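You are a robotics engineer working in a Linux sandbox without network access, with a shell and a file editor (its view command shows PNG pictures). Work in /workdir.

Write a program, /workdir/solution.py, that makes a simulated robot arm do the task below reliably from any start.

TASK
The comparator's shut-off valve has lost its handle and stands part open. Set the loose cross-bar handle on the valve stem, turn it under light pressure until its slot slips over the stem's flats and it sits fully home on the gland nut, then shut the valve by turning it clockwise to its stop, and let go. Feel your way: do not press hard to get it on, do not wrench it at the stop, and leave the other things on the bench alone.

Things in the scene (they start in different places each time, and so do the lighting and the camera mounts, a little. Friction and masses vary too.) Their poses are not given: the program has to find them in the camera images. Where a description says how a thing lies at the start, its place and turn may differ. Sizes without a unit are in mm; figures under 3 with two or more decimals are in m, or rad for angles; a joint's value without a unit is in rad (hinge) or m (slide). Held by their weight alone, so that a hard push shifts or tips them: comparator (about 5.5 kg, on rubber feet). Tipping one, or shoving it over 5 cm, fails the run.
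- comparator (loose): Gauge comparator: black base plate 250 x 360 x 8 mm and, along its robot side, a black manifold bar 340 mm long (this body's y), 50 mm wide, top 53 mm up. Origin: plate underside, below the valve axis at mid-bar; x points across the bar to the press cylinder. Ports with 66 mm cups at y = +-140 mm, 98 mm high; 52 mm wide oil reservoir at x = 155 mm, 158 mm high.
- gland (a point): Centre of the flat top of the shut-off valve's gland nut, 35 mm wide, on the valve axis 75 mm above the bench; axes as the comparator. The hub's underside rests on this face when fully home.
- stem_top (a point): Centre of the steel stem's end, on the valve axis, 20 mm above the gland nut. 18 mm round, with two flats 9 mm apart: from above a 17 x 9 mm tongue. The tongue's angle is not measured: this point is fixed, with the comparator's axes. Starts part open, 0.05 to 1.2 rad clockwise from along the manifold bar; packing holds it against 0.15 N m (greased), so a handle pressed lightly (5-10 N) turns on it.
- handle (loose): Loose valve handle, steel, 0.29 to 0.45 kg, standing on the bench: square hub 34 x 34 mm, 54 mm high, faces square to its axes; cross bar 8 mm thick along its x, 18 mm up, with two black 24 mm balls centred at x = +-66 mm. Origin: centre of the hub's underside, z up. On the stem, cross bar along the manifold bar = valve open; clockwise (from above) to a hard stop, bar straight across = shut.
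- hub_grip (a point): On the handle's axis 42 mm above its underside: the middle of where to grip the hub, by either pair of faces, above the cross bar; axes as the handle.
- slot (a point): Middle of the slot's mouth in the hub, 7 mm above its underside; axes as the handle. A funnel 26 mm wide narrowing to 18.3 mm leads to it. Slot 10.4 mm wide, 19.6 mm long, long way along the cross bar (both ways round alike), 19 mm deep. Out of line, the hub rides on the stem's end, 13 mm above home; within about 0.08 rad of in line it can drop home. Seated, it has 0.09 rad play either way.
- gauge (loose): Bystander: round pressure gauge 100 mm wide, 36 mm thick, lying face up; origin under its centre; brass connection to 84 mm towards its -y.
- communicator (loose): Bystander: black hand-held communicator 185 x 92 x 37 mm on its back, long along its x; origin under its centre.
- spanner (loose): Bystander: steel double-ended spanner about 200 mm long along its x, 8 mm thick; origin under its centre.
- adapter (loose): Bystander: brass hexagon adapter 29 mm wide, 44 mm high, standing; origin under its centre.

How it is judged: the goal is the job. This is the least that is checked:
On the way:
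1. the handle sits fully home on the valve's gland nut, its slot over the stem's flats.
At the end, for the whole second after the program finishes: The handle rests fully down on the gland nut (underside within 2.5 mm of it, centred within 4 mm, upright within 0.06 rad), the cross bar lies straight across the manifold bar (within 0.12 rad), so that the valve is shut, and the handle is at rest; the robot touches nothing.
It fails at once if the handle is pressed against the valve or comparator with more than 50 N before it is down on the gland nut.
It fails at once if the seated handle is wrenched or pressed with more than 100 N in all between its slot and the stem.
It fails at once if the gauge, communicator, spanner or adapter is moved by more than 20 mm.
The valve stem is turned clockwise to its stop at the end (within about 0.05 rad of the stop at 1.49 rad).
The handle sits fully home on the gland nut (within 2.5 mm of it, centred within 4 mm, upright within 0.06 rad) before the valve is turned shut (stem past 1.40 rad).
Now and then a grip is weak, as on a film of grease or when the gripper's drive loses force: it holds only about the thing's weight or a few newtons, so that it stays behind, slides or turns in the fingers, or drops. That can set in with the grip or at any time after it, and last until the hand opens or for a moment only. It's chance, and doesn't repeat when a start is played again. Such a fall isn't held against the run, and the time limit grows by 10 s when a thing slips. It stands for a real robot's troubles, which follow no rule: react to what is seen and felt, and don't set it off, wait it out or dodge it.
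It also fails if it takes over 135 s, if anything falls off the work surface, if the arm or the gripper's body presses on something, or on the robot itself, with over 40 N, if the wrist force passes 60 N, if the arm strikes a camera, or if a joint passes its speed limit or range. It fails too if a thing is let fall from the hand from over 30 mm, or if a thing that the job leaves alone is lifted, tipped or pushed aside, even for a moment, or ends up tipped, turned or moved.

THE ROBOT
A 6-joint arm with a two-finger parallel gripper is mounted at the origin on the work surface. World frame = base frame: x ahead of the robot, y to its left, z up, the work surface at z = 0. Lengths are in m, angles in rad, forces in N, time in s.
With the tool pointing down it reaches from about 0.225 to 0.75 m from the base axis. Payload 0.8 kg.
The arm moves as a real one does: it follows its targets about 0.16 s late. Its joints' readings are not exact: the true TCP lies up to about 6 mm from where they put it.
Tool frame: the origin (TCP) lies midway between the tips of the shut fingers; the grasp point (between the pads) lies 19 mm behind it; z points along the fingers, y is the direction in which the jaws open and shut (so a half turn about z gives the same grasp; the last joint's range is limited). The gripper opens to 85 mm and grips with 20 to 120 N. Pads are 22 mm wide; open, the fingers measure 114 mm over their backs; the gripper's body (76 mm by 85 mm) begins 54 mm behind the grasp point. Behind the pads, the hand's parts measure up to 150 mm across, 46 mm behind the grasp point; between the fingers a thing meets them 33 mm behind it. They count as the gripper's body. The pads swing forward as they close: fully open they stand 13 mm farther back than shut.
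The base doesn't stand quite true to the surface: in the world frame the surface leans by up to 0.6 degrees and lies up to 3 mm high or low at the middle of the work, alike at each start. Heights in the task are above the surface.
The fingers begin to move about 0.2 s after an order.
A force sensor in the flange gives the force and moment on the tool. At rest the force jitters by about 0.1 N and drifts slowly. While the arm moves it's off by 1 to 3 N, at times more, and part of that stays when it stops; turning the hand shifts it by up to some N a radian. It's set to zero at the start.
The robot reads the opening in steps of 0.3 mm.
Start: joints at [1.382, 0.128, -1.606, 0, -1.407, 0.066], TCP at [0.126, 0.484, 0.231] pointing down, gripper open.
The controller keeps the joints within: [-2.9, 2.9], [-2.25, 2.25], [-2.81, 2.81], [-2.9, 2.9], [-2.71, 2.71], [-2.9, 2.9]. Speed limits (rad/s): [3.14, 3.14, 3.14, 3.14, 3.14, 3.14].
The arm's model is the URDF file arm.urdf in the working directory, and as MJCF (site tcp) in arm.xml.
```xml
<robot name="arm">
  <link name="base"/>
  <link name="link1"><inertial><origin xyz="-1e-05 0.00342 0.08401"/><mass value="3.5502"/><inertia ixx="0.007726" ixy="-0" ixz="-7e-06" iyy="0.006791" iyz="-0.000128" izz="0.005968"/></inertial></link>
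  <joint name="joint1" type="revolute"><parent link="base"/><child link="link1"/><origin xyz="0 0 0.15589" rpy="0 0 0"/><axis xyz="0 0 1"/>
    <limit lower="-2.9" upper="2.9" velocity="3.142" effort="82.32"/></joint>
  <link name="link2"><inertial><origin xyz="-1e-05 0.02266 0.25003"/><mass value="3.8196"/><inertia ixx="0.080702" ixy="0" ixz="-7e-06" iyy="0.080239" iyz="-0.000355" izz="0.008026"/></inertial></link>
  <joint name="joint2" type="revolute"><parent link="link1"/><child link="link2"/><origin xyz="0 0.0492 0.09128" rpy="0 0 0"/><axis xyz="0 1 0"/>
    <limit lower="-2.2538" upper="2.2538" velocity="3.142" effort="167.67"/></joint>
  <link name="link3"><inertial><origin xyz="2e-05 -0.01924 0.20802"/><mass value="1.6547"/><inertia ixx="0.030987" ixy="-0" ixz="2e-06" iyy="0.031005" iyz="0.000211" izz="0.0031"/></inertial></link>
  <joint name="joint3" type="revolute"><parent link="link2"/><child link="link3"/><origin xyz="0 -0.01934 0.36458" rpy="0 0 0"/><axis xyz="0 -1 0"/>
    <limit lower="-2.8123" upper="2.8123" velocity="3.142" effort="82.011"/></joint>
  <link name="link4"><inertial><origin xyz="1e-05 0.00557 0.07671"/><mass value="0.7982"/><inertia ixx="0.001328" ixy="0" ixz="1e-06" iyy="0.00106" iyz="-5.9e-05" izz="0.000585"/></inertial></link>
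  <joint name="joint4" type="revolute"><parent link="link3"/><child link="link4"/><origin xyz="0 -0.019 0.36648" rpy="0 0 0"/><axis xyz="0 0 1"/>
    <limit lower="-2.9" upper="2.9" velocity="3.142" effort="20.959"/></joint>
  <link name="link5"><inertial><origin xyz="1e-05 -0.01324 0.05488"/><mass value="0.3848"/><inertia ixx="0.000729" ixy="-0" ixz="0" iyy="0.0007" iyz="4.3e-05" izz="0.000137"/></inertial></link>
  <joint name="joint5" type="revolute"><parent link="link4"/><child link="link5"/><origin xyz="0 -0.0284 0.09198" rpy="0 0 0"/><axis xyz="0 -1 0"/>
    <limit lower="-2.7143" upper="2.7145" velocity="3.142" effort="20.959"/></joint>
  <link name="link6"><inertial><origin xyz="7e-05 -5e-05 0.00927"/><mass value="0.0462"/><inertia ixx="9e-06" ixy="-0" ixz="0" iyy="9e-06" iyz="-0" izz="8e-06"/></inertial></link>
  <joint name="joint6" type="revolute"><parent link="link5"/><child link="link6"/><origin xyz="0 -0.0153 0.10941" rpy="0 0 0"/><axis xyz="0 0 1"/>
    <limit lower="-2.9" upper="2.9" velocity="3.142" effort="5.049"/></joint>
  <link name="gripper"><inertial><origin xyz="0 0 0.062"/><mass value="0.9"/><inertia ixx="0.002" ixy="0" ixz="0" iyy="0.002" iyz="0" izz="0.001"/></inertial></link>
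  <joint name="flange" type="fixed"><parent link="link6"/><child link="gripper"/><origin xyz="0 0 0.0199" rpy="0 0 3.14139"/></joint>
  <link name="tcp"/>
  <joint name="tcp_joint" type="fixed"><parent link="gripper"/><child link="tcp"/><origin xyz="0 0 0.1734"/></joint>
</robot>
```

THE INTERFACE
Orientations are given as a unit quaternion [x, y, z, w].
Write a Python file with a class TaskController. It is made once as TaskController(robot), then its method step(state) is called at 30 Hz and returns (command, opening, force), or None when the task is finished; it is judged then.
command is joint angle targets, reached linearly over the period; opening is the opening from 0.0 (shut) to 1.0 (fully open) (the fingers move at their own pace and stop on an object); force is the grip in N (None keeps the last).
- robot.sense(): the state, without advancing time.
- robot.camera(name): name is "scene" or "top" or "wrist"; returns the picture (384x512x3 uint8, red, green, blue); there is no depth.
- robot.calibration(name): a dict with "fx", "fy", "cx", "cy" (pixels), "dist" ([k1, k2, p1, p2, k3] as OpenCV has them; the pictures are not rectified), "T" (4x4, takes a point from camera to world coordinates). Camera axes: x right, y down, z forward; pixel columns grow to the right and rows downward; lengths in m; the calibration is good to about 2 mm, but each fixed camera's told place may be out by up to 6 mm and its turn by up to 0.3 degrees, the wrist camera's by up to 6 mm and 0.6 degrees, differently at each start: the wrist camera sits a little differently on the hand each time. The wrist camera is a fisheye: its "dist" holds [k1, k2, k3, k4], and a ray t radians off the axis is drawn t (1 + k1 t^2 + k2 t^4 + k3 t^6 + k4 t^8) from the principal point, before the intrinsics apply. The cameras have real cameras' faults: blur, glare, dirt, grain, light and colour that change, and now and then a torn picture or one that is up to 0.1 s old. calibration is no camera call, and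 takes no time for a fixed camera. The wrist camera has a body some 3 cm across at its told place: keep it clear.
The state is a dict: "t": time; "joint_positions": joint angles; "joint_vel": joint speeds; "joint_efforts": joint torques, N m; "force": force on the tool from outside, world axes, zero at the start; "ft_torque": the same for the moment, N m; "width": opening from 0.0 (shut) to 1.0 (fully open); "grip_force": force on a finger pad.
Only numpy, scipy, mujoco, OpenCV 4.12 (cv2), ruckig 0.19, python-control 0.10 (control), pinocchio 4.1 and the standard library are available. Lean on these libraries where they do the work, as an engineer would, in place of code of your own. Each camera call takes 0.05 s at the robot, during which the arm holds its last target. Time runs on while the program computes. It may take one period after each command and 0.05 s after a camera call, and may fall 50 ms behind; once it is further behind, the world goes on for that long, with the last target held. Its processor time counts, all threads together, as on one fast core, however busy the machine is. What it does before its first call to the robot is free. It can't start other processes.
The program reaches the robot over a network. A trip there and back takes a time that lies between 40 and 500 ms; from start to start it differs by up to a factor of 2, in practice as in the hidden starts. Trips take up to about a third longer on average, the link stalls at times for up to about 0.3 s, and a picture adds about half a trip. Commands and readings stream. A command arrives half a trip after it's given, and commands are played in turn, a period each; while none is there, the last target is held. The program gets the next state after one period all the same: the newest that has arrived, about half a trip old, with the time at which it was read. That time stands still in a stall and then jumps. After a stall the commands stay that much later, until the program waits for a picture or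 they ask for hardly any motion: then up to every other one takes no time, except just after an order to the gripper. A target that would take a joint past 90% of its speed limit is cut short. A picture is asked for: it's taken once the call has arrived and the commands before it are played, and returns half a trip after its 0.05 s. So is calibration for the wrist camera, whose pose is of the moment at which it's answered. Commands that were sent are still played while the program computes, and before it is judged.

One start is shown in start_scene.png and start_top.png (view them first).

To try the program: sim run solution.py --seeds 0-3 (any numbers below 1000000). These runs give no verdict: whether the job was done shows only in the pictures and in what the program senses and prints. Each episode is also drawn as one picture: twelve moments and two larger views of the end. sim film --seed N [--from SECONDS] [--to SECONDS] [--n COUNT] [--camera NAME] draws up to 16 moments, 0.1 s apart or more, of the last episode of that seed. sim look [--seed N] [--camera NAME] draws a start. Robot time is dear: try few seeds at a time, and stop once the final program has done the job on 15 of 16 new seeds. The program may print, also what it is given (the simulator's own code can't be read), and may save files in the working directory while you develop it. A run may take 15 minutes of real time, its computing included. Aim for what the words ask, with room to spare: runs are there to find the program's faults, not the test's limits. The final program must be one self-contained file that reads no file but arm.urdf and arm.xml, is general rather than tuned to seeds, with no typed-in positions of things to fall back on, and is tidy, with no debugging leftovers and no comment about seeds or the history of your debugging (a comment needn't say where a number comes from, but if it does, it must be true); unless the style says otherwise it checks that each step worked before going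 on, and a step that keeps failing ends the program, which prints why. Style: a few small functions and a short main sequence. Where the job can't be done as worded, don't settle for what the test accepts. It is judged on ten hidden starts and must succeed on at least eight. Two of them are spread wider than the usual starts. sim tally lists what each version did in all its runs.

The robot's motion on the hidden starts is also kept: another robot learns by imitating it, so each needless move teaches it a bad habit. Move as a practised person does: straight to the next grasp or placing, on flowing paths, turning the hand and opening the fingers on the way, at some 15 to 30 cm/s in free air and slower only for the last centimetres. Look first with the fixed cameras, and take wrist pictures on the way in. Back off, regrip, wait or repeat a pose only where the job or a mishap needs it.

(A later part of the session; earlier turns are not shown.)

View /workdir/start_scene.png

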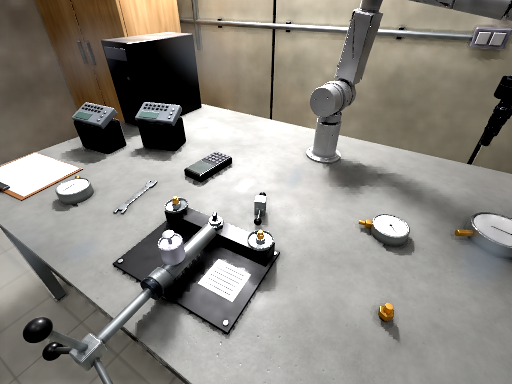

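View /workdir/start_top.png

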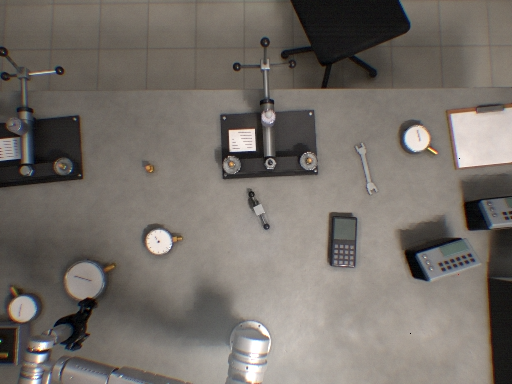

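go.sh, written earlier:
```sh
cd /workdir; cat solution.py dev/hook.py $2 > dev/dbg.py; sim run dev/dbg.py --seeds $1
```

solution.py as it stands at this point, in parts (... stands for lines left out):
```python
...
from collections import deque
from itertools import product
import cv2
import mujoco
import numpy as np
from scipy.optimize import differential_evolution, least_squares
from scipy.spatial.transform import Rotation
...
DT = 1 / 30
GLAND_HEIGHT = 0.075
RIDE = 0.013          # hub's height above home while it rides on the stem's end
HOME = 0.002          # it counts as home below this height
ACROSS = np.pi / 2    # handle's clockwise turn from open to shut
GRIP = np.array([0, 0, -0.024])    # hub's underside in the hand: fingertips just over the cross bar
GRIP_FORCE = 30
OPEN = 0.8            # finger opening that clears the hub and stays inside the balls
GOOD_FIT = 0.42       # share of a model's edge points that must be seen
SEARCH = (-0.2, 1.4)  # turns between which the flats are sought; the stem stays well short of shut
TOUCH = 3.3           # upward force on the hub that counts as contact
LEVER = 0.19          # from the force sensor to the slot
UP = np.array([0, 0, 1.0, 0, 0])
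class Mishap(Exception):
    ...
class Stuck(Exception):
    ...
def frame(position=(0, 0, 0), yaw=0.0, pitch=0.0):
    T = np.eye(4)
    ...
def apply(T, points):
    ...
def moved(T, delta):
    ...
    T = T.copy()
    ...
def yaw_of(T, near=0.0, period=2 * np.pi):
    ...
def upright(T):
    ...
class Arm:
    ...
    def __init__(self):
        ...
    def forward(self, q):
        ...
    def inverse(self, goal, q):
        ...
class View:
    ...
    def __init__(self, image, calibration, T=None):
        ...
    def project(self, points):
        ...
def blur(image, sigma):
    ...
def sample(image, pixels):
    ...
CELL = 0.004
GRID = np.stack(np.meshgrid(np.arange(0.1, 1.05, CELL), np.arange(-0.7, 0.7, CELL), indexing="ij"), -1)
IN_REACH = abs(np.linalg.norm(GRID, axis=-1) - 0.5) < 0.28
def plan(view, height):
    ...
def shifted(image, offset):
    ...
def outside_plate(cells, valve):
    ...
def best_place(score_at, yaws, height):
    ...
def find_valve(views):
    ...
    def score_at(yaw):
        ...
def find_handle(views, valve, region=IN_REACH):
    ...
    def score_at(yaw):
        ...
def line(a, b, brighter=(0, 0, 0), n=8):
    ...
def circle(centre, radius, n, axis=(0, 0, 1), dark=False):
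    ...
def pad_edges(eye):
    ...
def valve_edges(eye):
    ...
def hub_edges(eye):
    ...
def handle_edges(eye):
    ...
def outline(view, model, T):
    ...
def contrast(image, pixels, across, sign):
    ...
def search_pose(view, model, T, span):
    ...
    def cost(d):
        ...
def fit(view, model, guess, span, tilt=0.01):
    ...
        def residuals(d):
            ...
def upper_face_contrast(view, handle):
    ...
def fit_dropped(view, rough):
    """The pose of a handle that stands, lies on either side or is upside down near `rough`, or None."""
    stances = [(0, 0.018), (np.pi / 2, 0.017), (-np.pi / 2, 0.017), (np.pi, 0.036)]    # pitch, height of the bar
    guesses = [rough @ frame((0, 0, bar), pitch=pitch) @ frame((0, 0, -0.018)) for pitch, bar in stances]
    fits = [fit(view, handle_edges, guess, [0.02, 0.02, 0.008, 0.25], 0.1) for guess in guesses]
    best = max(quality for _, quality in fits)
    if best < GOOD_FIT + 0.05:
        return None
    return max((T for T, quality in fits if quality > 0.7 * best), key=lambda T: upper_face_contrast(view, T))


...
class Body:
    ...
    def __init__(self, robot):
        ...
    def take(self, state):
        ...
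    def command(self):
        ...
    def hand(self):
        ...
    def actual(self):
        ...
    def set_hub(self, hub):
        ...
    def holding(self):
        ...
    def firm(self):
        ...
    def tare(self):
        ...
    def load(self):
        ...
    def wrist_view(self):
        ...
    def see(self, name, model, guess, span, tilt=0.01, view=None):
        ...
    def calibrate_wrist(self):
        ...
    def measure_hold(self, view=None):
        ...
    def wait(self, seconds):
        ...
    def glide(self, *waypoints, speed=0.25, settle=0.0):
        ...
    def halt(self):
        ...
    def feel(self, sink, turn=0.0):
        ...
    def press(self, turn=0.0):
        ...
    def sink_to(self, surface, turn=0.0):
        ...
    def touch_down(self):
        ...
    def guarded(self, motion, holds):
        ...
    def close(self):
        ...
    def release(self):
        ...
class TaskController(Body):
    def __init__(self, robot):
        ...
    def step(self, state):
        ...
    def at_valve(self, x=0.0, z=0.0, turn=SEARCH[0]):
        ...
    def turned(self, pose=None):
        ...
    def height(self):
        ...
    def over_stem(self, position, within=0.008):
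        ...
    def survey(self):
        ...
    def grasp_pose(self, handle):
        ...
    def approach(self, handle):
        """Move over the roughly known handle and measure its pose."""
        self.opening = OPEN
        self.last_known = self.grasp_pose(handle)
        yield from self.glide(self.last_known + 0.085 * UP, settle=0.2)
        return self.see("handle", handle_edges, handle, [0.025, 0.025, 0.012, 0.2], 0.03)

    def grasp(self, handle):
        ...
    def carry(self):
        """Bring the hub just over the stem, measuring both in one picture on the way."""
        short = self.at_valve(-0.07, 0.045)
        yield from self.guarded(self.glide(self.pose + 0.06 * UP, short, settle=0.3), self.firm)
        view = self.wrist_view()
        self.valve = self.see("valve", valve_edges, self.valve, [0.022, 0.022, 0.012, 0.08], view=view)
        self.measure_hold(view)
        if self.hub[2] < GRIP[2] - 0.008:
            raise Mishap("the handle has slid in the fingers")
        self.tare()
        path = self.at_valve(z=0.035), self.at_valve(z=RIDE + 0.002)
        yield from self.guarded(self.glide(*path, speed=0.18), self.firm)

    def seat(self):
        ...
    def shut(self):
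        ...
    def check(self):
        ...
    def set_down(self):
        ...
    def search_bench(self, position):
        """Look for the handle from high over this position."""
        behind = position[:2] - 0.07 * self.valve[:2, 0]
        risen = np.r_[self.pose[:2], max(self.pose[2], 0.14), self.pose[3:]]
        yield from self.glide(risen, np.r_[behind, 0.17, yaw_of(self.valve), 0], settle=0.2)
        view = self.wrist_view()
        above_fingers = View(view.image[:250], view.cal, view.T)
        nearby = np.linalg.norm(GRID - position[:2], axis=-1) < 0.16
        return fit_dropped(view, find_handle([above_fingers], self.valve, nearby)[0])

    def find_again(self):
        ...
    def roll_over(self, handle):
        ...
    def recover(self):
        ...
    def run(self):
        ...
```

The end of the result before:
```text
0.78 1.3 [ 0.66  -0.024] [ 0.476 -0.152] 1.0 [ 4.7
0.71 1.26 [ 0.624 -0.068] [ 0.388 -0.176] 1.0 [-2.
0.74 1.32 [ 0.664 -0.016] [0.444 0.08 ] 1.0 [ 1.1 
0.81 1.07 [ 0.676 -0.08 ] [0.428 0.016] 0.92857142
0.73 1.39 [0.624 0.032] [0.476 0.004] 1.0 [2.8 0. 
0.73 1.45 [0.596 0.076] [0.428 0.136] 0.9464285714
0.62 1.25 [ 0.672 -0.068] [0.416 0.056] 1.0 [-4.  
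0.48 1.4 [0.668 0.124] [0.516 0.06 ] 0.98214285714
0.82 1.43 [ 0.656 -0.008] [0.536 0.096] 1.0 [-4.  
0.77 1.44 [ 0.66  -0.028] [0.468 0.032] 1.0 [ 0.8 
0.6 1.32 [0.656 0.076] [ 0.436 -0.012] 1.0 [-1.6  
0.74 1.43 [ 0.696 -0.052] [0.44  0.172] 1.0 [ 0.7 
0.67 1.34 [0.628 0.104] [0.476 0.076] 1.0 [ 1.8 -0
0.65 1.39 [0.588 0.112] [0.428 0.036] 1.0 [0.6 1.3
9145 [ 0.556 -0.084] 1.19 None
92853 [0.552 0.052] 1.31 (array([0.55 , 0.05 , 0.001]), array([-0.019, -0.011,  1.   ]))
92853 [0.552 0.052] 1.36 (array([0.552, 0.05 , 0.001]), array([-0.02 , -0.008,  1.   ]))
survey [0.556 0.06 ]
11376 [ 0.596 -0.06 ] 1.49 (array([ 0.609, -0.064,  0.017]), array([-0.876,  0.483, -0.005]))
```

```bash
cd /workdir; python3 - <<'E'
s=open('solution.py').read()
a='''        """Look for the handle from high over this position."""
        behind = position[:2] - 0.07 * self.valve[:2, 0]
'''
b='''        """Look for the handle from high over this position, or over the nearest open bench."""
        ahead = self.valve[:2, 0]
        position = position[:2] - max(0, (position[:2] - self.valve[:2, 3]) @ ahead + 0.1) * ahead
'''
assert a in s
s=s.replace(a,b).replace("np.r_[behind, 0.17,","np.r_[position - 0.07 * ahead, 0.17,").replace("GRID - position[:2], axis","GRID - position, axis")
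open('solution.py','w').write(s)
E
bash dev/go.sh 11-12 dev/inj.py | cut -c1-130;bash dev/go.sh 14 dev/inj.py | cut -c1-130
```

```text
seed 11: ran (52.94 s, 2.02 s of it while the program computed)
  peaks (forces smoothed over 0.04 s; joint_speed as a share of its limit): {'wrist_N': 11.63, 'joint_speed': 0.56}
  printed:
    1.0 pad_edges q 1.00 [127.  479.5 230.1] [1.314e+00 1.000e-03 0.000e+00] d [ 1.  -4.4 -0.9]
    drop at 70
    6.8 handle_edges q 0.69 [420.6  51.5   1.2] [ 1.22  -0.003 -0.027] d [ 4.6 -4.5  1.2]
    11.5 valve_edges q 0.69 [678.  -77.5  78.8] [-0.235  0.01  -0.008] d [10.  -9.5  3.8]
    11.5 handle_edges q 0.81 [601.5 -50.7 120.9] [-0.042  0.    -0.015] d [ 1.4 -0.3 12.9]
    At 12.7 s: the handle is slipping.
    14.7 handle_edges q 0.17 [672.5 -93.4  82.5] [-0.182  0.02   0.042] d [  1.1 -18.6  -2.8]
    14.7 handle_edges q 0.17 [653.5 -94.7  87.9] [-0.198  1.498  0.026] d [  0.1 -20.6 -14.4]
    14.7 handle_edges q 0.15 [694.8 -95.2 110.6] [-1.407 -1.528  1.226] d [  5.4 -19.7   8.2]
    14.7 handle_edges q 0.15 [685.2 -90.9 132.9] [ 2.896 -0.063  3.127] d [ 13.9 -16.1  -6.4]
    17.3 handle_edges q 0.58 [ 518.3 -111.    -1.2] [1.268 0.069 0.046] d [-5.7 -3.  -1.2]
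    17.3 handle_edges q 0.71 [ 513.9 -126.7   19.1] [-0.814  1.563 -2.094] d [-5.6 -1.3  2.1]
    17.3 handle_edges q 0.52 [524.4 -92.1  18.6] [ 1.459 -1.543 -0.179] d [-4.1 -1.5  1.6]
    17.3 handle_edges q 0.65 [ 518.8 -110.5   37.1] [-1.862  0.06  -3.14 ] d [ -5.2  -2.5 -16.9]
    31.6 handle_edges q 0.70 [544.9 -67.    2.1] [ 1.337  0.007 -0.026] d [ -1.7 -21.   -1.7]
    31.6 handle_edges q 0.53 [540.4 -84.3  19.9] [ 0.726  1.534 -0.609] d [ -2.  -20.7  -1. ]
    31.6 handle_edges q 0.59 [548.6 -49.1  18.9] [ 1.616 -1.473 -0.279] d [ -2.2 -20.6  -1.9]
    31.6 handle_edges q 0.51 [544.1 -66.5  38.4] [-1.804 -0.008 -3.117] d [ -2.5 -20.4 -19.4]
    36.7 valve_edges q 0.78 [677.2 -77.3  78.1] [-0.236  0.008 -0.009] d [-0.8  0.2 -0.7]
    36.7 handle_edges q 0.84 [612.8 -61.5 125.4] [-0.028 -0.004 -0.014] d [ 2.5 -0.2 12.7]
    51.3 handle_edges q 0.65 [676.6 -76.   79. ] [-1.806 -0.    -0.007] d [-0.6  1.3  0.9]
    The handle is home and the valve is shut.
    /workdir/data/r_9145.pkl hub [  2.5  -0.1 -23.3]
seed 12: ran (43.73 s, 1.15 s of it while the program computed)
  peaks (forces smoothed over 0.04 s; joint_speed as a share of its limit): {'wrist_N': 9.29, 'joint_speed': 0.72}
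  printed:
    0.6 pad_edges q 1.00 [126.7 486.6 235. ] [ 1.312  0.    -0.   ] d [0.7 2.7 3.9]
    drop at 42
    5.6 handle_edges q 0.60 [475.1  -6.8   1.9] [ 2.184e+00 -2.000e-03  3.000e-03] d [ -0.9 -10.8   1.9]
    9.7 valve_edges q 0.67 [624.6  24.9  78.3] [-0.157  0.013  0.   ] d [ 0.6 -7.1  3.3]
    At 9.7 s: the handle has dropped.
    11.8 handle_edges q 0.63 [560.   58.7   3. ] [2.894 0.102 0.   ] d [ 4.  -5.3  3. ]
    11.8 handle_edges q 0.58 [575.6  54.5  19.9] [ 2.665  1.492 -0.231] d [ 2.2 -4.9  2.9]
    11.8 handle_edges q 0.74 [540.9  63.2  17.9] [ 3.005 -1.406 -0.111] d [ 2.3 -5.4  0.9]
    11.8 handle_edges q 0.65 [560.   58.   38.9] [-0.244  0.107 -3.123] d [  4.   -6.  -15.1]
    24.4 handle_edges q 0.67 [491.6  51.8   2.5] [-1.718  0.01   0.008] d [ 0.8  5.7 -0.8]
    24.4 handle_edges q 0.49 [493.5  69.4  21. ] [-0.329  1.534  1.399] d [-0.1  5.6  0.7]
    24.4 handle_edges q 0.60 [488.7  33.9  19.7] [-1.919 -1.517  0.2  ] d [ 0.7  5.6 -0.6]
    24.4 handle_edges q 0.38 [490.2  55.8  44.6] [1.335 0.004 3.131] d [ -0.7   9.7 -12.7]
    29.5 valve_edges q 0.71 [625.1  24.2  79.1] [-0.157  0.013  0.003] d [ 0.5 -0.7  0.8]
    29.5 handle_edges q 0.89 [556.9  36.1 124.8] [ 0.043 -0.003  0.005] d [ 0.9  0.4 12.6]
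    42.2 handle_edges q 0.69 [625.   24.6  79.3] [-1.726  0.007 -0.005] d [-0.1  0.4  0.2]
    The handle is home and the valve is shut.
    /workdir/data/r_92853.pkl hub [  1.    0.3 -23.4]
seed 11 drawn, picture: /workdir/pics/film_38_11.png
seed 12 drawn, picture: /workdir/pics/film_38_12.png
2 run
seed 14: ran (64.01 s, 1.41 s of it while the program computed)
  peaks (forces smoothed over 0.04 s; joint_speed as a share of its limit): {'wrist_N': 9.58, 'joint_speed': 0.6}
  printed:
    1.0 pad_edges q 1.00 [127.2 481.5 232.5] [1.316 0.    0.   ] d [ 1.2 -2.3  1.5]
    drop at 22
    7.1 handle_edges q 0.62 [552.1  68.8   3. ] [ 2.612  0.004 -0.008] d [  4.1 -11.2   3. ]
    At 10.7 s: the handle is slipping.
    13.2 handle_edges q 0.65 [562.7   1.6   1.6] [ 2.878e+00 -1.100e-02  1.000e-03] d [ 2.7 -2.4  1.6]
    13.2 handle_edges q 0.50 [579.7  -2.9  26.9] [-1.933  1.472  1.477] d [ 2.3 -2.3  9.9]
    13.2 handle_edges q 0.60 [545.5   5.8  18.3] [-1.772 -1.532 -1.631] d [ 2.8 -2.8  1.3]
    13.2 handle_edges q 0.57 [563.3   3.3  46.4] [-2.630e-01  2.000e-03  3.078e+00] d [ 3.3 -0.7 -7.6]
    28.4 handle_edges q 0.64 [ 5.234e+02 -1.521e+02  1.000e-01] [ 1.694  0.048 -0.006] d [  4.8 -11.8   0.1]
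    28.4 handle_edges q 0.50 [ 525.5 -169.1   17.7] [ 1.665  1.552 -0.028] d [  4.2 -11.1   0.7]
    28.4 handle_edges q 0.64 [ 520.9 -133.4   17.6] [ 2.375 -1.557 -0.678] d [  5.  -11.    0.6]
    28.4 handle_edges q 0.62 [ 522.9 -150.    36. ] [-1.449 -0.064 -3.136] d [  4.4  -9.8 -18. ]
    40.6 handle_edges q 0.73 [ 515.1 -120.9    2.2] [-1.414 -0.002  0.003] d [-3.7 19.2  2.2]
    40.6 handle_edges q 0.50 [ 511.8 -103.2   20.8] [0.859 1.537 2.28 ] d [-4.3 19.2  3.8]
    40.6 handle_edges q 0.62 [ 517.8 -138.8   18.7] [-1.508 -1.478  0.093] d [-3.8 19.1  1.7]
    40.6 handle_edges q 0.63 [ 514.8 -122.5   38.1] [ 1.726 -0.085  3.131] d [ -4.   17.7 -15.9]
    46.2 valve_edges q 0.75 [ 661.4 -136.    78.6] [0.185 0.013 0.002] d [  9.4 -16.    3.6]
    46.2 handle_edges q 0.75 [ 583.5 -129.8  120.3] [ 0.35  -0.001 -0.002] d [ 0.8  0.5 12.3]
    62.3 handle_edges q 0.75 [ 660.  -135.9   79.4] [-1.387 -0.002 -0.008] d [-1.4  0.1  0.8]
    The handle is home and the valve is shut.
    /workdir/data/r_79864.pkl hub [  0.9   0.2 -23.7]
seed 14 drawn, picture: /workdir/pics/film_39_14.png
1 run
```

```bash
cd /workdir; cat > dev/v10.py <<'E'
import pickle,glob,sys; sys.path.insert(0,'.')
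import solution as S
from solution import *
np.set_printoptions(precision=2,suppress=True)
ims=[]
for f in (79864,92853,9145):
    L=pickle.load(open('data/r_%s.pkl'%f,'rb'))
    for name,g,cal,Tc,guess,T,q,a,k,st in L['fits']:
        if name=='handle_edges' and a[1]==.1 and a[0][0]==.02:
            v=View(np.dstack([g]*3),cal,Tc); print(f,round(st['t'],1),'%.2f %.2f'%(q,upper_face_contrast(v,T)),round(T[2,2],2),round(1e3*(apply(T,np.array([0,0,.018]))-apply(guess,np.array([0,0,.018])))[2],1))
            if f==79864 and st['t']<30:
                im=cv2.resize(v.image,None,fx=3,fy=3)
                for p in outline(v,handle_edges,T)[1]: cv2.circle(im,tuple(((p+.5)*3-.5).round().astype(int).tolist()),1,(0,0,255),-1)
                c=(v.project(apply(T,np.array([0,0,.018])))*3).astype(int); im=np.pad(im,((250,250),(250,250),(0,0))); ims.append(im[c[1]+50:c[1]+450,c[0]:c[0]+500])
cv2.imwrite('pics/b.png',np.vstack([np.hstack(ims[:4]),np.hstack(ims[4:8])]))
E
python3 dev/v10.py
cat > dev/v11.py <<'E'
import pickle,glob,sys,time; sys.path.insert(0,'.')
from solution import *
from multiprocessing import Pool
def job(f):
    rng=np.random.default_rng(1); out=[]
    F=pickle.load(open(f,'rb'))['fits']
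    for x,span,err in ((F[1],[.03,.03,.012,.2],[.022,.022,.006,.15]),([x for x in F if x[0]=='valve_edges'][0],[.028,.028,.012,.08],[.022,.022,.007,.05])):
        name,g,cal,Tc,guess,T,q,a,k,st=x; v=View(np.dstack([g]*3),cal,Tc)
        for i in range(6):
            d=rng.uniform(-1,1,4)*err; T2,q2=fit(v,globals()[name],frame(T[:3,3]+d[:3],yaw_of(T)+d[3]),span)
            out.append((f,name,np.linalg.norm((T2-T)[:3,3])*1e3,q2))
    return out
R=sum(Pool(4).map(job,sorted(glob.glob('data/r_*'))),[])
print(len(R),np.median([r[2] for r in R]))
for r in R:
    if r[2]>1: print(r)
E
OMP_NUM_THREADS=1 python3 dev/v11.py
```

View /workdir/pics/b.png

```text
79864 13.2 0.65 3.88 1.0 1.6
79864 13.2 0.50 3.17 0.01 10.1
79864 13.2 0.60 2.19 -0.0 1.2
79864 13.2 0.57 3.89 -1.0 -7.5
79864 28.4 0.64 2.23 1.0 0.1
79864 28.4 0.50 2.22 0.02 1.0
79864 28.4 0.64 3.54 0.01 0.8
79864 28.4 0.62 2.93 -1.0 -18.0
79864 40.6 0.73 3.34 1.0 2.2
79864 40.6 0.50 2.14 -0.02 3.4
79864 40.6 0.62 2.10 0.09 3.4
79864 40.6 0.63 2.19 -1.0 -15.8
92853 11.8 0.63 2.41 0.99 2.9
92853 11.8 0.58 2.14 0.08 4.2
92853 11.8 0.74 3.50 0.16 3.9
92853 11.8 0.65 2.37 -0.99 -15.0
92853 24.4 0.67 3.54 1.0 -0.8
92853 24.4 0.49 1.84 0.01 0.8
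92853 24.4 0.60 2.09 0.05 0.3
92853 24.4 0.38 3.45 -1.0 -12.7
9145 14.7 0.17 0.97 1.0 -2.8
9145 14.7 0.17 1.81 0.07 -13.1
9145 14.7 0.15 1.32 0.01 8.5
9145 14.7 0.15 1.06 -1.0 -6.4
9145 17.3 0.58 2.48 1.0 -1.2
9145 17.3 0.71 3.94 -0.0 2.0
9145 17.3 0.52 2.25 0.03 2.1
9145 17.3 0.65 2.93 -1.0 -16.9
9145 31.6 0.70 3.50 1.0 -1.7
9145 31.6 0.53 1.79 0.03 -0.4
9145 31.6 0.59 1.73 0.09 -0.2
9145 31.6 0.51 1.58 -1.0 -19.4
156 0.04314227046888225
```

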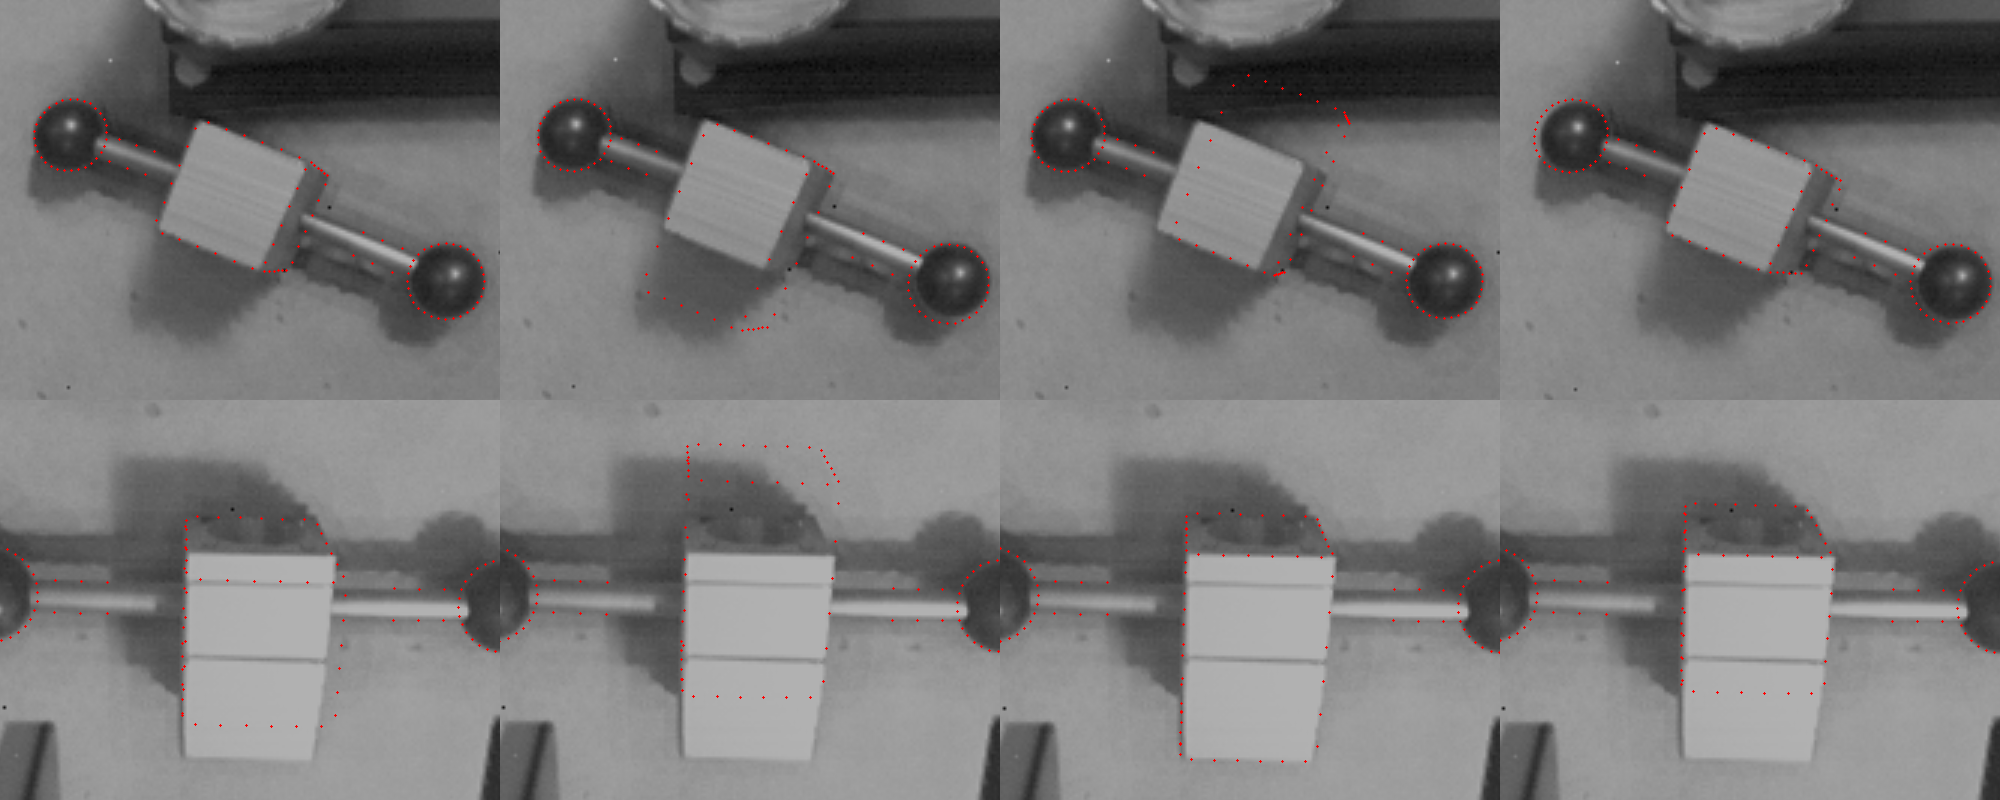

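```bash
cd /workdir; python3 - <<'E'
s=open('solution.py').read()
i=s.index('    best = max(quality'); j=s.index('# -----',i)
s=s[:i]+'''    handle, quality = max(fits, key=lambda f: upper_face_contrast(view, f[0]) + 5 * f[1])
    return handle if quality > GOOD_FIT + 0.05 else None


'''+s[j:]
s=s.replace('[0.025, 0.025, 0.012, 0.2]','[0.03, 0.03, 0.012, 0.2]').replace('[0.022, 0.022, 0.012, 0.08]','[0.028, 0.028, 0.012, 0.08]')
open('solution.py','w').write(s)
E
sed -n '1,40p;300,$p' solution.py; bash dev/go.sh 20-27 | cut -c1-130 | grep -v -e pad_edges -e printed -e drawn
```

```text
"""Fit the loose cross-bar handle on the comparator's valve stem and shut the valve.

Frames have z up. The hand's y is its jaw direction, the handle's y its cross bar and the
valve's y the manifold bar, so all three share one yaw when the handle is held at "open".
"""
from collections import deque
from itertools import product

import cv2
import mujoco
import numpy as np
from scipy.optimize import differential_evolution, least_squares
from scipy.spatial.transform import Rotation

cv2.setNumThreads(1)

DT = 1 / 30
GLAND_HEIGHT = 0.075
RIDE = 0.013          # hub's height above home while it rides on the stem's end
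HOME = 0.002          # it counts as home below this height
ACROSS = np.pi / 2    # handle's clockwise turn from open to shut
GRIP = np.array([0, 0, -0.024])    # hub's underside in the hand: fingertips just over the cross bar
GRIP_FORCE = 30
OPEN = 0.8            # finger opening that clears the hub and stays inside the balls
GOOD_FIT = 0.42       # share of a model's edge points that must be seen
SEARCH = (-0.2, 1.4)  # turns between which the flats are sought; the stem stays well short of shut
TOUCH = 3.3           # upward force on the hub that counts as contact
LEVER = 0.19          # from the force sensor to the slot
UP = np.array([0, 0, 1.0, 0, 0])


class Mishap(Exception):
    """A step did not work, and may be tried again."""


class Stuck(Exception):
    """There is nothing left to try."""


# ---------------------------------------------------------------- geometry
        delta = least_squares(residuals, delta, loss="cauchy", f_scale=0.6, max_nfev=8,
                              x_scale=[0.001] * 3 + [0.01] * 3).x
    return moved(start, delta), np.mean((weight > 0.3) & (abs(offset) < 1))


def upper_face_contrast(view, handle):
    """How clearly all four edges of the hub's uppermost face show."""
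    points, pixels, normals, sign = outline(view, hub_edges, handle)
    offsets = np.linspace(-1, 1, 5)[:, None, None]
    strength = contrast(blur(view.gray, 0.7), pixels + offsets * normals, normals, sign).max(0)
    upper = np.argsort(apply(handle, points)[:, 2].reshape(-1, 6).mean(1))[-4:]
    return np.log1p(np.median(strength.reshape(-1, 6)[upper], 1)).mean()


def fit_dropped(view, rough):
    """The pose of a handle that stands, lies on either side or is upside down near `rough`, or None."""
    stances = [(0, 0.018), (np.pi / 2, 0.017), (-np.pi / 2, 0.017), (np.pi, 0.036)]    # pitch, height of the bar
    guesses = [rough @ frame((0, 0, bar), pitch=pitch) @ frame((0, 0, -0.018)) for pitch, bar in stances]
    fits = [fit(view, handle_edges, guess, [0.02, 0.02, 0.008, 0.25], 0.1) for guess in guesses]
    handle, quality = max(fits, key=lambda f: upper_face_contrast(view, f[0]) + 5 * f[1])
    return handle if quality > GOOD_FIT + 0.05 else None


# ---------------------------------------------------------------- senses and motions

class Body:
    """The robot's senses and motions. Motions are generators that yield once per control period.

    `pose` (x, y, z, yaw, pitch) is the target for the point `hub` of the hand frame: normally
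    where the underside of the handle is, or will be once it is held.
    """

    def __init__(self, robot):
        self.arm = Arm()
        self.robot = robot
        self.state = robot.sense()
        self.q = self.state["joint_positions"]
        self.hub = GRIP
        self.pose = self.actual()
        self.velocity = np.zeros(5)
        self.opening = 1.0
        self.readings = deque(maxlen=10)
        self.zero = np.zeros(4)
        self.last_known = None    # where the handle was last seen or held

    def take(self, state):
        self.state = state
        (mx, my, mz), fz = state["ft_torque"], state["force"][2]
        self.readings.append([-my / LEVER, mx / LEVER, fz, mz])    # moments drift less than side forces
        if self.holding():
            self.last_known = self.actual()

    def command(self):
        self.q = self.arm.inverse(frame(self.pose[:3], *self.pose[3:]) @ frame(-self.hub), self.q)
        return self.q, self.opening, GRIP_FORCE

    def hand(self):
        return self.arm.forward(self.state["joint_positions"])

    def actual(self):
        hand, q = self.hand(), self.state["joint_positions"]
        return np.r_[apply(hand, self.hub), yaw_of(hand, q[0] - q[5]), 0]

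    def set_hub(self, hub):
        """Change the steered point without moving the hand."""
        self.pose[:3] = apply(frame(self.pose[:3], *self.pose[3:]), hub - self.hub)
        self.hub = hub

    def holding(self):
        return self.opening == 0 and 0.031 < self.state["width"] * 0.085 < 0.046

    def firm(self):
        return self.holding() and self.state["grip_force"] > 0.7 * GRIP_FORCE

    def tare(self):
        self.zero = np.mean(self.readings, 0)

    def load(self):
        """Force x, y, z on the hub and moment about z, since the last tare."""
        return np.mean(list(self.readings)[-3:], 0) - self.zero

    def wrist_view(self):
        image = self.robot.camera("wrist")
        self.state = self.robot.sense()
        return View(image, self.lens, self.hand() @ self.mount)

    def see(self, name, model, guess, span, tilt=0.01, view=None):
        """Fit a model in a wrist picture, taking another if the fit is poor."""
        for _ in range(3):
            T, quality = fit(view or self.wrist_view(), model, guess, span, tilt)
            if quality > GOOD_FIT:
                return T
            view = None
        raise Mishap(f"cannot make out the {name}")

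    def calibrate_wrist(self):
        """Correct the told camera mount by where the finger pads appear."""
        self.lens = self.robot.calibration("wrist")
        hand = self.hand()
        self.mount = np.linalg.inv(hand) @ self.lens["T"]
        pads = self.see("finger pads", pad_edges, hand, [0.011, 0.01, 0.01, 0.015], 0.003)
        self.mount = np.linalg.inv(pads) @ self.lens["T"]

    def measure_hold(self, view=None):
        """Find where the hub sits in the fingers; it may have slid down."""
        if not self.holding():
            raise Mishap("the handle has dropped")
        guess = self.hand() @ frame(GRIP - [0, 0, 0.012])
        held = self.see("held handle", handle_edges, guess, [0.008, 0.003, 0.016, 0.03], 0.1, view)
        self.set_hub(apply(np.linalg.inv(self.hand()), held[:3, 3]))

    def wait(self, seconds):
        for _ in range(round(seconds / DT)):
            yield

    def glide(self, *waypoints, speed=0.25, settle=0.0):
        """Minimum-jerk legs, each begun before the last is over so that corners are rounded."""
        start = self.pose.copy()
        legs = np.diff([start, *waypoints], axis=0)
        length, turn = np.linalg.norm(legs[:, :3], axis=1), abs(legs[:, 3:]).sum(1)
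        spans = 0.35 + np.maximum(1.15 * length / speed, turn / 1.2)
        begins = np.r_[0, np.cumsum(spans[:-1] - 0.55 * np.minimum(spans[:-1], spans[1:]))]
        for t in np.arange(DT, begins[-1] + spans[-1] + settle + DT, DT):
            u = np.clip((t - begins) / spans, 0, 1)
            self.pose = start + (u**3 * (10 - 15 * u + 6 * u**2)) @ legs
            yield

    def halt(self):
        """Brake smoothly; while the handle is still in the fingers, wait for the arm to stop."""
        for _ in self.wait(0.3):
            self.pose += 0.7 * self.velocity * DT
            yield
        for _ in self.wait(1.0):
            if not self.holding() or np.linalg.norm((self.actual() - self.pose)[:3]) < 0.002:
                return
            yield

    def feel(self, sink, turn=0.0):
        """One period by touch: give way sideways, bear down and turn clockwise at `turn` rad/s.

        The target lies at most `sink` below the measured height. The arm is a spring of about
        10 N/mm, so this bounds the force however late the readings come.
        """
        load, error = self.load(), self.actual() - self.pose
        touching = np.linalg.norm(load[:3]) > TOUCH
        self.pose[:2] += np.clip(0.0002 * load[:2] + 1.5 * touching * error[:2], -0.003, 0.003) * DT
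        self.pose[2] += np.clip(error[2] - sink, -0.007 * DT, 0.006 * DT * (load[2] > TOUCH))
        self.pose[3] += np.clip(-turn, self.velocity[3] - 0.12, self.velocity[3] + 0.12) * DT
        yield

    def press(self, turn=0.0):
        """One period of light pressure, about 7 N."""
        yield from self.feel(0.0007 - 0.00007 * self.load()[2], turn)

    def sink_to(self, surface, turn=0.0):
        """One period of descent by touch, easing off near the height where contact is expected."""
        most = 0.0011 if self.load()[2] > 2 * TOUCH else 0.003
        yield from self.feel(np.clip(self.actual()[2] - surface + 0.0005, 0.0011, most), turn)

    def touch_down(self):
        """Lower the held handle by touch until something bears it."""
        for _ in self.guarded(self.wait(10), self.holding):
            if self.load()[2] > TOUCH:
                return
            yield from self.feel(0.0025)
        raise Mishap("found nothing to set the handle on")

    def guarded(self, motion, holds):
        for _ in motion:
            if not holds():
                raise Mishap("the handle is slipping")
            yield

    def close(self):
        self.opening = 0.0
        for _ in self.wait(2.5):
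            yield
            if self.firm():
                return
        raise Mishap("no firm grip on the hub")

    def release(self):
        self.opening = OPEN
        for _ in self.wait(2.5):
            if not 0.3 < self.state["width"] < 0.55:
                return
            yield
        raise Mishap("the fingers do not open")


# ---------------------------------------------------------------- the job

class TaskController(Body):
    def __init__(self, robot):
        super().__init__(robot)
        self.start_pose = self.pose.copy()
        self.valve = self.picked_at = None
        self.job = self.run()

    def step(self, state):
        self.take(state)
        pose, hub = self.pose.copy(), self.hub
        try:
            next(self.job)
        except StopIteration:
            return None
        except (Mishap, Stuck) as why:
            print(f"Giving up: {why}.")
            return None
        self.velocity = (self.pose - pose) / DT if self.hub is hub else np.zeros(5)
        return self.command()

    def at_valve(self, x=0.0, z=0.0, turn=SEARCH[0]):
        """The pose at this offset from the gland nut, turned clockwise from open."""
        return np.r_[apply(self.valve, np.array([x, 0, z])), yaw_of(self.valve) - turn, 0]

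    def turned(self, pose=None):
        """The clockwise turn from open of this pose, or of the target."""
        return yaw_of(self.valve) - (self.pose if pose is None else pose)[3]

    def height(self):
        """The hub's measured height above the gland nut."""
        return self.actual()[2] - self.valve[2, 3]

    def over_stem(self, position, within=0.008):
        return np.linalg.norm(position[:2] - self.valve[:2, 3]) < within

    def survey(self):
        """Find the valve and the handle roughly with the fixed cameras."""
        for _ in range(3):
            views = [View(self.robot.camera(name), self.robot.calibration(name)) for name in ("top", "scene")]
            self.valve, plate_score = find_valve(views)
            handle, ball_score = find_handle(views, self.valve)
            if plate_score > 0.3 and ball_score > 0.85:
                return handle
        raise Stuck("cannot find the comparator and the handle")

    def grasp_pose(self, handle):
        """Jaws along the cross bar, whichever way round suits the turn that is to come."""
        turn = ACROSS / 2 if self.over_stem(handle[:3, 3]) else np.clip(self.turned(), -0.4, 0.4)
        return np.r_[handle[:3, 3], yaw_of(handle, yaw_of(self.valve) - turn, np.pi), 0]

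    def approach(self, handle):
        """Move over the roughly known handle and measure its pose."""
        self.opening = OPEN
        self.last_known = self.grasp_pose(handle)
        yield from self.glide(self.last_known + 0.085 * UP, settle=0.2)
        return self.see("handle", handle_edges, handle, [0.03, 0.03, 0.012, 0.2], 0.03)

    def grasp(self, handle):
        self.picked_at = self.grasp_pose(handle)
        yield from self.glide(self.picked_at + 0.035 * UP, self.picked_at, speed=0.18)
        self.tare()
        yield from self.close()

    def carry(self):
        """Bring the hub just over the stem, measuring both in one picture on the way."""
        short = self.at_valve(-0.07, 0.045)
        yield from self.guarded(self.glide(self.pose + 0.06 * UP, short, settle=0.3), self.firm)
        view = self.wrist_view()
        self.valve = self.see("valve", valve_edges, self.valve, [0.028, 0.028, 0.012, 0.08], view=view)
        self.measure_hold(view)
        if self.hub[2] < GRIP[2] - 0.008:
            raise Mishap("the handle has slid in the fingers")
        self.tare()
        path = self.at_valve(z=0.035), self.at_valve(z=RIDE + 0.002)
        yield from self.guarded(self.glide(*path, speed=0.18), self.firm)

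    def seat(self):
        """Turn the handle on the stem's end under light pressure until it drops, and follow it home."""
        direction, in_line, blocked = 1, self.turned(), 0.0
        for _ in self.guarded(self.wait(20), self.holding):
            height, load = self.height(), self.load()
            if height > RIDE - 0.005 and load[2] > TOUCH:
                if not SEARCH[0] < self.turned() < SEARCH[1]:
                    direction = 1 if self.turned() < 0 else -1
                centred = np.clip(1.6 - 0.4 * np.linalg.norm(load[:2]), 0.4, 1.0)
                yield from self.press(0.3 * centred * direction)
                # A drop is felt late, and begins about 0.1 rad before slot and flats are in line.
                in_line = np.clip(self.turned(self.actual()) + 0.1 * direction, *SEARCH)
                continue
            blocked = blocked + DT if load[2] > 2 * TOUCH else 0.0
            if blocked > 0.8 or (height < HOME and load[2] > TOUCH):
                break
            surface = self.valve[2, 3] + RIDE * (height > RIDE - 0.002)
            yield from self.sink_to(surface, np.clip(3 * (in_line - self.turned()), -0.3, 0.3))
        if self.height() > HOME:
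            self.measure_hold()    # the hub may be home, but lower in the fingers than it was
        if self.height() > HOME:
            raise Mishap("the handle has not gone home")

    def shut(self):
        """Turn until the stop is felt, then ease back to straight across so that nothing springs."""
        running = self.load()[3]
        for _ in self.guarded(self.wait(8), self.firm):
            beyond, torque = self.turned(self.actual()) - ACROSS, self.load()[3]
            if beyond < 0:
                running = torque
            elif beyond > 0.08 and torque > running + 0.08:    # the slot's play and give are taken up
                yield from self.glide(np.r_[self.pose[:3], yaw_of(self.valve) - ACROSS, 0])
                return
            if abs(torque) > 0.6 or beyond > 0.2:
                break
            yield from self.press(np.clip(3.5 * (ACROSS + 0.11 - self.turned()), 0.03, 0.7))
        raise Mishap("the valve's stop is not where it should be")

    def check(self):
        """Lift the hand clear and see that the handle is home and straight across."""
        yield from self.glide(self.pose + 0.06 * UP, settle=0.2)
        goal = self.valve @ frame(yaw=-ACROSS)
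        error = np.linalg.inv(goal) @ self.see("fitted handle", handle_edges, goal, [0.006, 0.006, 0.015, 0.2])
        if abs(error[2, 3]) > 0.003 or abs(yaw_of(error)) > 0.09:
            raise Mishap("the handle is not home and straight across")

    # ---- after a mishap

    def set_down(self):
        """Lower a badly held handle on to the nearest support: the stem if it is sliding, or the bench."""
        places = [self.picked_at, self.at_valve(-0.075, -GLAND_HEIGHT)]
        if not self.firm():
            places.append(self.at_valve(z=RIDE))
        place = min(places, key=lambda p: np.linalg.norm(p[:2] - self.pose[:2]))
        if self.firm() and self.over_stem(self.pose, 0.035):
            yield from self.glide(self.pose + 0.025 * UP, settle=0.8)
        self.tare()
        height = self.pose[2] - place[2]
        path = place + height * UP, place + min(height, 0.022) * UP
        yield from self.guarded(self.glide(*path, speed=0.1), self.holding)
        yield from self.touch_down()

    def search_bench(self, position):
        """Look for the handle from high over this position, or over the nearest open bench."""
        ahead = self.valve[:2, 0]
        position = position[:2] - max(0, (position[:2] - self.valve[:2, 3]) @ ahead + 0.1) * ahead
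        risen = np.r_[self.pose[:2], max(self.pose[2], 0.14), self.pose[3:]]
        yield from self.glide(risen, np.r_[position - 0.07 * ahead, 0.17, yaw_of(self.valve), 0], settle=0.2)
        view = self.wrist_view()
        above_fingers = View(view.image[:250], view.cal, view.T)
        nearby = np.linalg.norm(GRID - position, axis=-1) < 0.16
        return fit_dropped(view, find_handle([above_fingers], self.valve, nearby)[0])

    def find_again(self):
        """Look where the handle was left, then on the bench around, then with the fixed cameras."""
        self.set_hub(GRIP)
        x, y, z, yaw, _ = self.last_known
        support = self.valve[2, 3] + (RIDE / 2 if self.over_stem(self.last_known) else -GLAND_HEIGHT)
        if z < support + 0.045:
            yield from self.glide(np.r_[x, y, max(self.pose[2], support + 0.06), yaw, 0], settle=0.2)
            handle = fit_dropped(self.wrist_view(), frame((x, y, support), yaw))
            if handle is not None:
                return handle
        handle = yield from self.search_bench(self.last_known)
        if handle is None:
            yield from self.glide(self.start_pose)
            handle = yield from self.search_bench(self.survey()[:3, 3])
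        if handle is None:
            raise Stuck("cannot find the handle")
        return (yield from self.approach(handle)) if upright(handle) else handle

    def roll_over(self, handle):
        """Grip the fallen hub from above and pitch the hand until, let go, it rocks a quarter turn."""
        bearing = np.arctan2(handle[1, 3], handle[0, 3])
        yaw = yaw_of(handle @ frame(yaw=np.pi * (handle[2, 0] > 0)), bearing)    # camera towards the hub's top
        middle = apply(handle, np.array([0, 0, 0.027]))
        lying = np.r_[middle, np.clip(yaw, bearing - 2.7, bearing + 2.7), 0]
        place = self.at_valve(-0.135, 0.036 - GLAND_HEIGHT, np.copysign(ACROSS, bearing - yaw))
        place[4] = -1.2
        self.set_hub(np.array([-0.017 if handle[2, 2] < -0.7 else -0.009, 0, 0.006]))    # pads beside the bar
        yield from self.glide(lying + 0.09 * UP, lying)
        yield from self.close()
        path = lying + 0.06 * UP, place + 0.04 * UP, place
        yield from self.guarded(self.glide(*path, settle=0.8), self.holding)
        self.tare()
        yield from self.touch_down()
        yield from self.release()
        back = self.pose + np.r_[0.07 * frame((0, 0, 0), *place[3:])[:3, 2], 0, 0]
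        yield from self.glide(back, back + 0.03 * UP)

    def recover(self):
        """Free the hand safely and return the pose of the handle, upright."""
        yield from self.halt()
        on_stem = self.over_stem(self.pose) and self.height() < RIDE + 0.002
        if self.holding() and not on_stem:
            yield from self.set_down()
        yield from self.release()
        for _ in range(4):
            handle = yield from self.find_again()
            if upright(handle):
                return handle
            yield from self.roll_over(handle)
        raise Stuck("the handle will not stand")

    # ---- main sequence

    def run(self):
        self.calibrate_wrist()
        locate = self.approach(self.survey())
        for _ in range(8):
            try:
                handle = yield from locate
                yield from self.grasp(handle)
                if not self.over_stem(self.pose):
                    yield from self.carry()
                yield from self.seat()
                yield from self.shut()
                yield from self.release()
                yield from self.check()
                print("The handle is home and the valve is shut.")
                return
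            except Mishap as why:
                print(f"At {self.state['t']:.1f} s: {why}.")
                locate = self.recover()
        raise Stuck("too many mishaps")
seed 20: ran (28.49 s, 0.46 s of it while the program computed)
  peaks (forces smoothed over 0.04 s; joint_speed as a share of its limit): {'wrist_N': 8.47, 'joint_speed': 0.54}
    7.0 handle_edges q 0.64 [465.7 -71.3   1.9] [ 1.75   0.002 -0.006] d [ 1.7 -7.3  1.9]
    12.1 valve_edges q 0.73 [710.1 -90.   78.8] [0.012 0.012 0.001] d [-1.9 -2.   3.8]
    12.1 handle_edges q 0.85 [644.1 -87.5 120.4] [ 0.203 -0.001 -0.003] d [ 2.1  0.6 12.4]
    26.9 handle_edges q 0.69 [709.6 -88.6  80.3] [-1.557  0.006 -0.009] d [-0.5  1.4  1.5]
    The handle is home and the valve is shut.
    /workdir/data/r_58994.pkl hub [  2.2   0.1 -23.6]
seed 21: ran (26.67 s, 0.6 s of it while the program computed)
  peaks (forces smoothed over 0.04 s; joint_speed as a share of its limit): {'wrist_N': 7.02, 'joint_speed': 0.31}
    5.9 handle_edges q 0.68 [466.3 -56.3   1.7] [3.001 0.008 0.015] d [-1.7 -8.3  1.7]
    9.8 valve_edges q 0.62 [637.6  14.9  79.6] [ 0.152  0.006 -0.005] d [9.6 2.9 4.6]
    9.8 handle_edges q 0.86 [558.8  -2.1 120.6] [ 0.409  0.004 -0.006] d [-0.3  0.2 12.7]
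    25.1 handle_edges q 0.75 [636.7  14.5  79.1] [-1.417 -0.004 -0.004] d [-0.9 -0.4 -0.5]
    The handle is home and the valve is shut.
    /workdir/data/r_29198.pkl hub [ -0.2   0.3 -23.3]
seed 22: ran (8.25 s, 0.7 s of it while the program computed)
  peaks (forces smoothed over 0.04 s; joint_speed as a share of its limit): {'wrist_N': 0.02, 'joint_speed': 0.0}
    Giving up: cannot find the comparator and the handle.
    /workdir/data/r_85183.pkl hub [  0.   0. -24.]
seed 23: ran (27.06 s, 0.51 s of it while the program computed)
  peaks (forces smoothed over 0.04 s; joint_speed as a share of its limit): {'wrist_N': 8.58, 'joint_speed': 0.56}
    5.4 handle_edges q 0.71 [533.8 194.1   2.3] [ 2.097 -0.007  0.01 ] d [ 1.8 -5.9  2.3]
    9.6 valve_edges q 0.64 [659.3  61.4  78.1] [-0.179  0.016 -0.004] d [ 11.3 -14.6   3.1]
    9.6 handle_edges q 0.76 [579.7  93.7 120.7] [-0.048  0.017 -0.006] d [-0.4  0.2 12.6]
    25.5 handle_edges q 0.69 [659.   61.7  78.8] [-1.752 -0.002 -0.011] d [-0.3  0.3  0.7]
    The handle is home and the valve is shut.
    /workdir/data/r_2089.pkl hub [ -0.4   0.2 -23.4]
seed 24: ran (25.63 s, 0.53 s of it while the program computed)
  peaks (forces smoothed over 0.04 s; joint_speed as a share of its limit): {'wrist_N': 7.31, 'joint_speed': 0.3}
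    6.4 handle_edges q 0.78 [514.9 -97.1   1.9] [ 0.413 -0.002 -0.005] d [-1.1 -9.1  1.9]
    10.2 valve_edges q 0.59 [668.4 -48.1  78.5] [ 0.209  0.011 -0.001] d [  4.4 -12.1   3.5]
    10.2 handle_edges q 0.71 [595.1 -50.2 120.4] [ 0.403  0.006 -0.002] d [ 0.   0.1 12.4]
    24.1 handle_edges q 0.70 [667.9 -48.5  79.1] [-1.369 -0.003  0.005] d [-0.5 -0.4  0.6]
    The handle is home and the valve is shut.
    /workdir/data/r_99870.pkl hub [  0.    0.1 -23.6]
seed 25: ran (28.73 s, 0.5 s of it while the program computed)
  peaks (forces smoothed over 0.04 s; joint_speed as a share of its limit): {'wrist_N': 8.18, 'joint_speed': 0.45}
    7.0 handle_edges q 0.75 [ 411.8 -150.7    0.9] [ 0.845 -0.007 -0.007] d [ -0.2 -10.7   0.9]
    11.6 valve_edges q 0.70 [599.   11.3  78.8] [-0.068  0.008  0.005] d [15.  -4.7  3.8]
    11.6 handle_edges q 0.86 [515.   19.6 120.9] [ 0.151  0.001 -0.003] d [ 1.   0.4 12.9]
    27.1 handle_edges q 0.67 [598.8  10.5  78.5] [-1.642e+00 -1.000e-03  1.000e-03] d [-0.2 -0.7 -0.2]
    The handle is home and the valve is shut.
    /workdir/data/r_84092.pkl hub [  1.    0.3 -23.1]
seed 26: ran (31.36 s, 0.42 s of it while the program computed)
  peaks (forces smoothed over 0.04 s; joint_speed as a share of its limit): {'wrist_N': 8.1, 'joint_speed': 0.58}
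    7.3 handle_edges q 0.58 [548.8  59.2   3.2] [ 2.223e+00  2.100e-02 -2.000e-03] d [ 0.8 -8.8  3.2]
    12.3 valve_edges q 0.73 [686.6 -54.9  78.6] [ 0.108  0.012 -0.001] d [  6.6 -10.9   3.6]
    12.3 handle_edges q 0.78 [610.  -50.7 120.7] [ 0.294 -0.024  0.009] d [-0.3  0.  12.7]
    29.7 handle_edges q 0.69 [687.8 -54.6  80.2] [-1.47e+00 -1.00e-03  2.00e-03] d [1.2 0.4 1.6]
    The handle is home and the valve is shut.
    /workdir/data/r_94920.pkl hub [ -0.3   0.1 -23.3]
seed 27: ran (30.53 s, 0.66 s of it while the program computed)
  peaks (forces smoothed over 0.04 s; joint_speed as a share of its limit): {'wrist_N': 7.29, 'joint_speed': 0.42}
    5.4 handle_edges q 0.73 [499.5 170.1   2.1] [ 1.341 -0.005 -0.013] d [-0.5 -5.9  2.1]
    9.7 valve_edges q 0.75 [658.9  61.9  79.7] [-0.082  0.004 -0.006] d [ -1.1 -10.1   4.7]
    9.7 handle_edges q 0.84 [590.7  79.4 121. ] [ 0.112  0.021 -0.011] d [ 0.6  0.2 13.1]
    29.0 handle_edges q 0.70 [657.3  62.5  79.1] [-1.64  -0.005 -0.013] d [-1.7  0.6 -0.5]
    The handle is home and the valve is shut.
    /workdir/data/r_7591.pkl hub [  0.6   0.1 -22.9]
8 run
```

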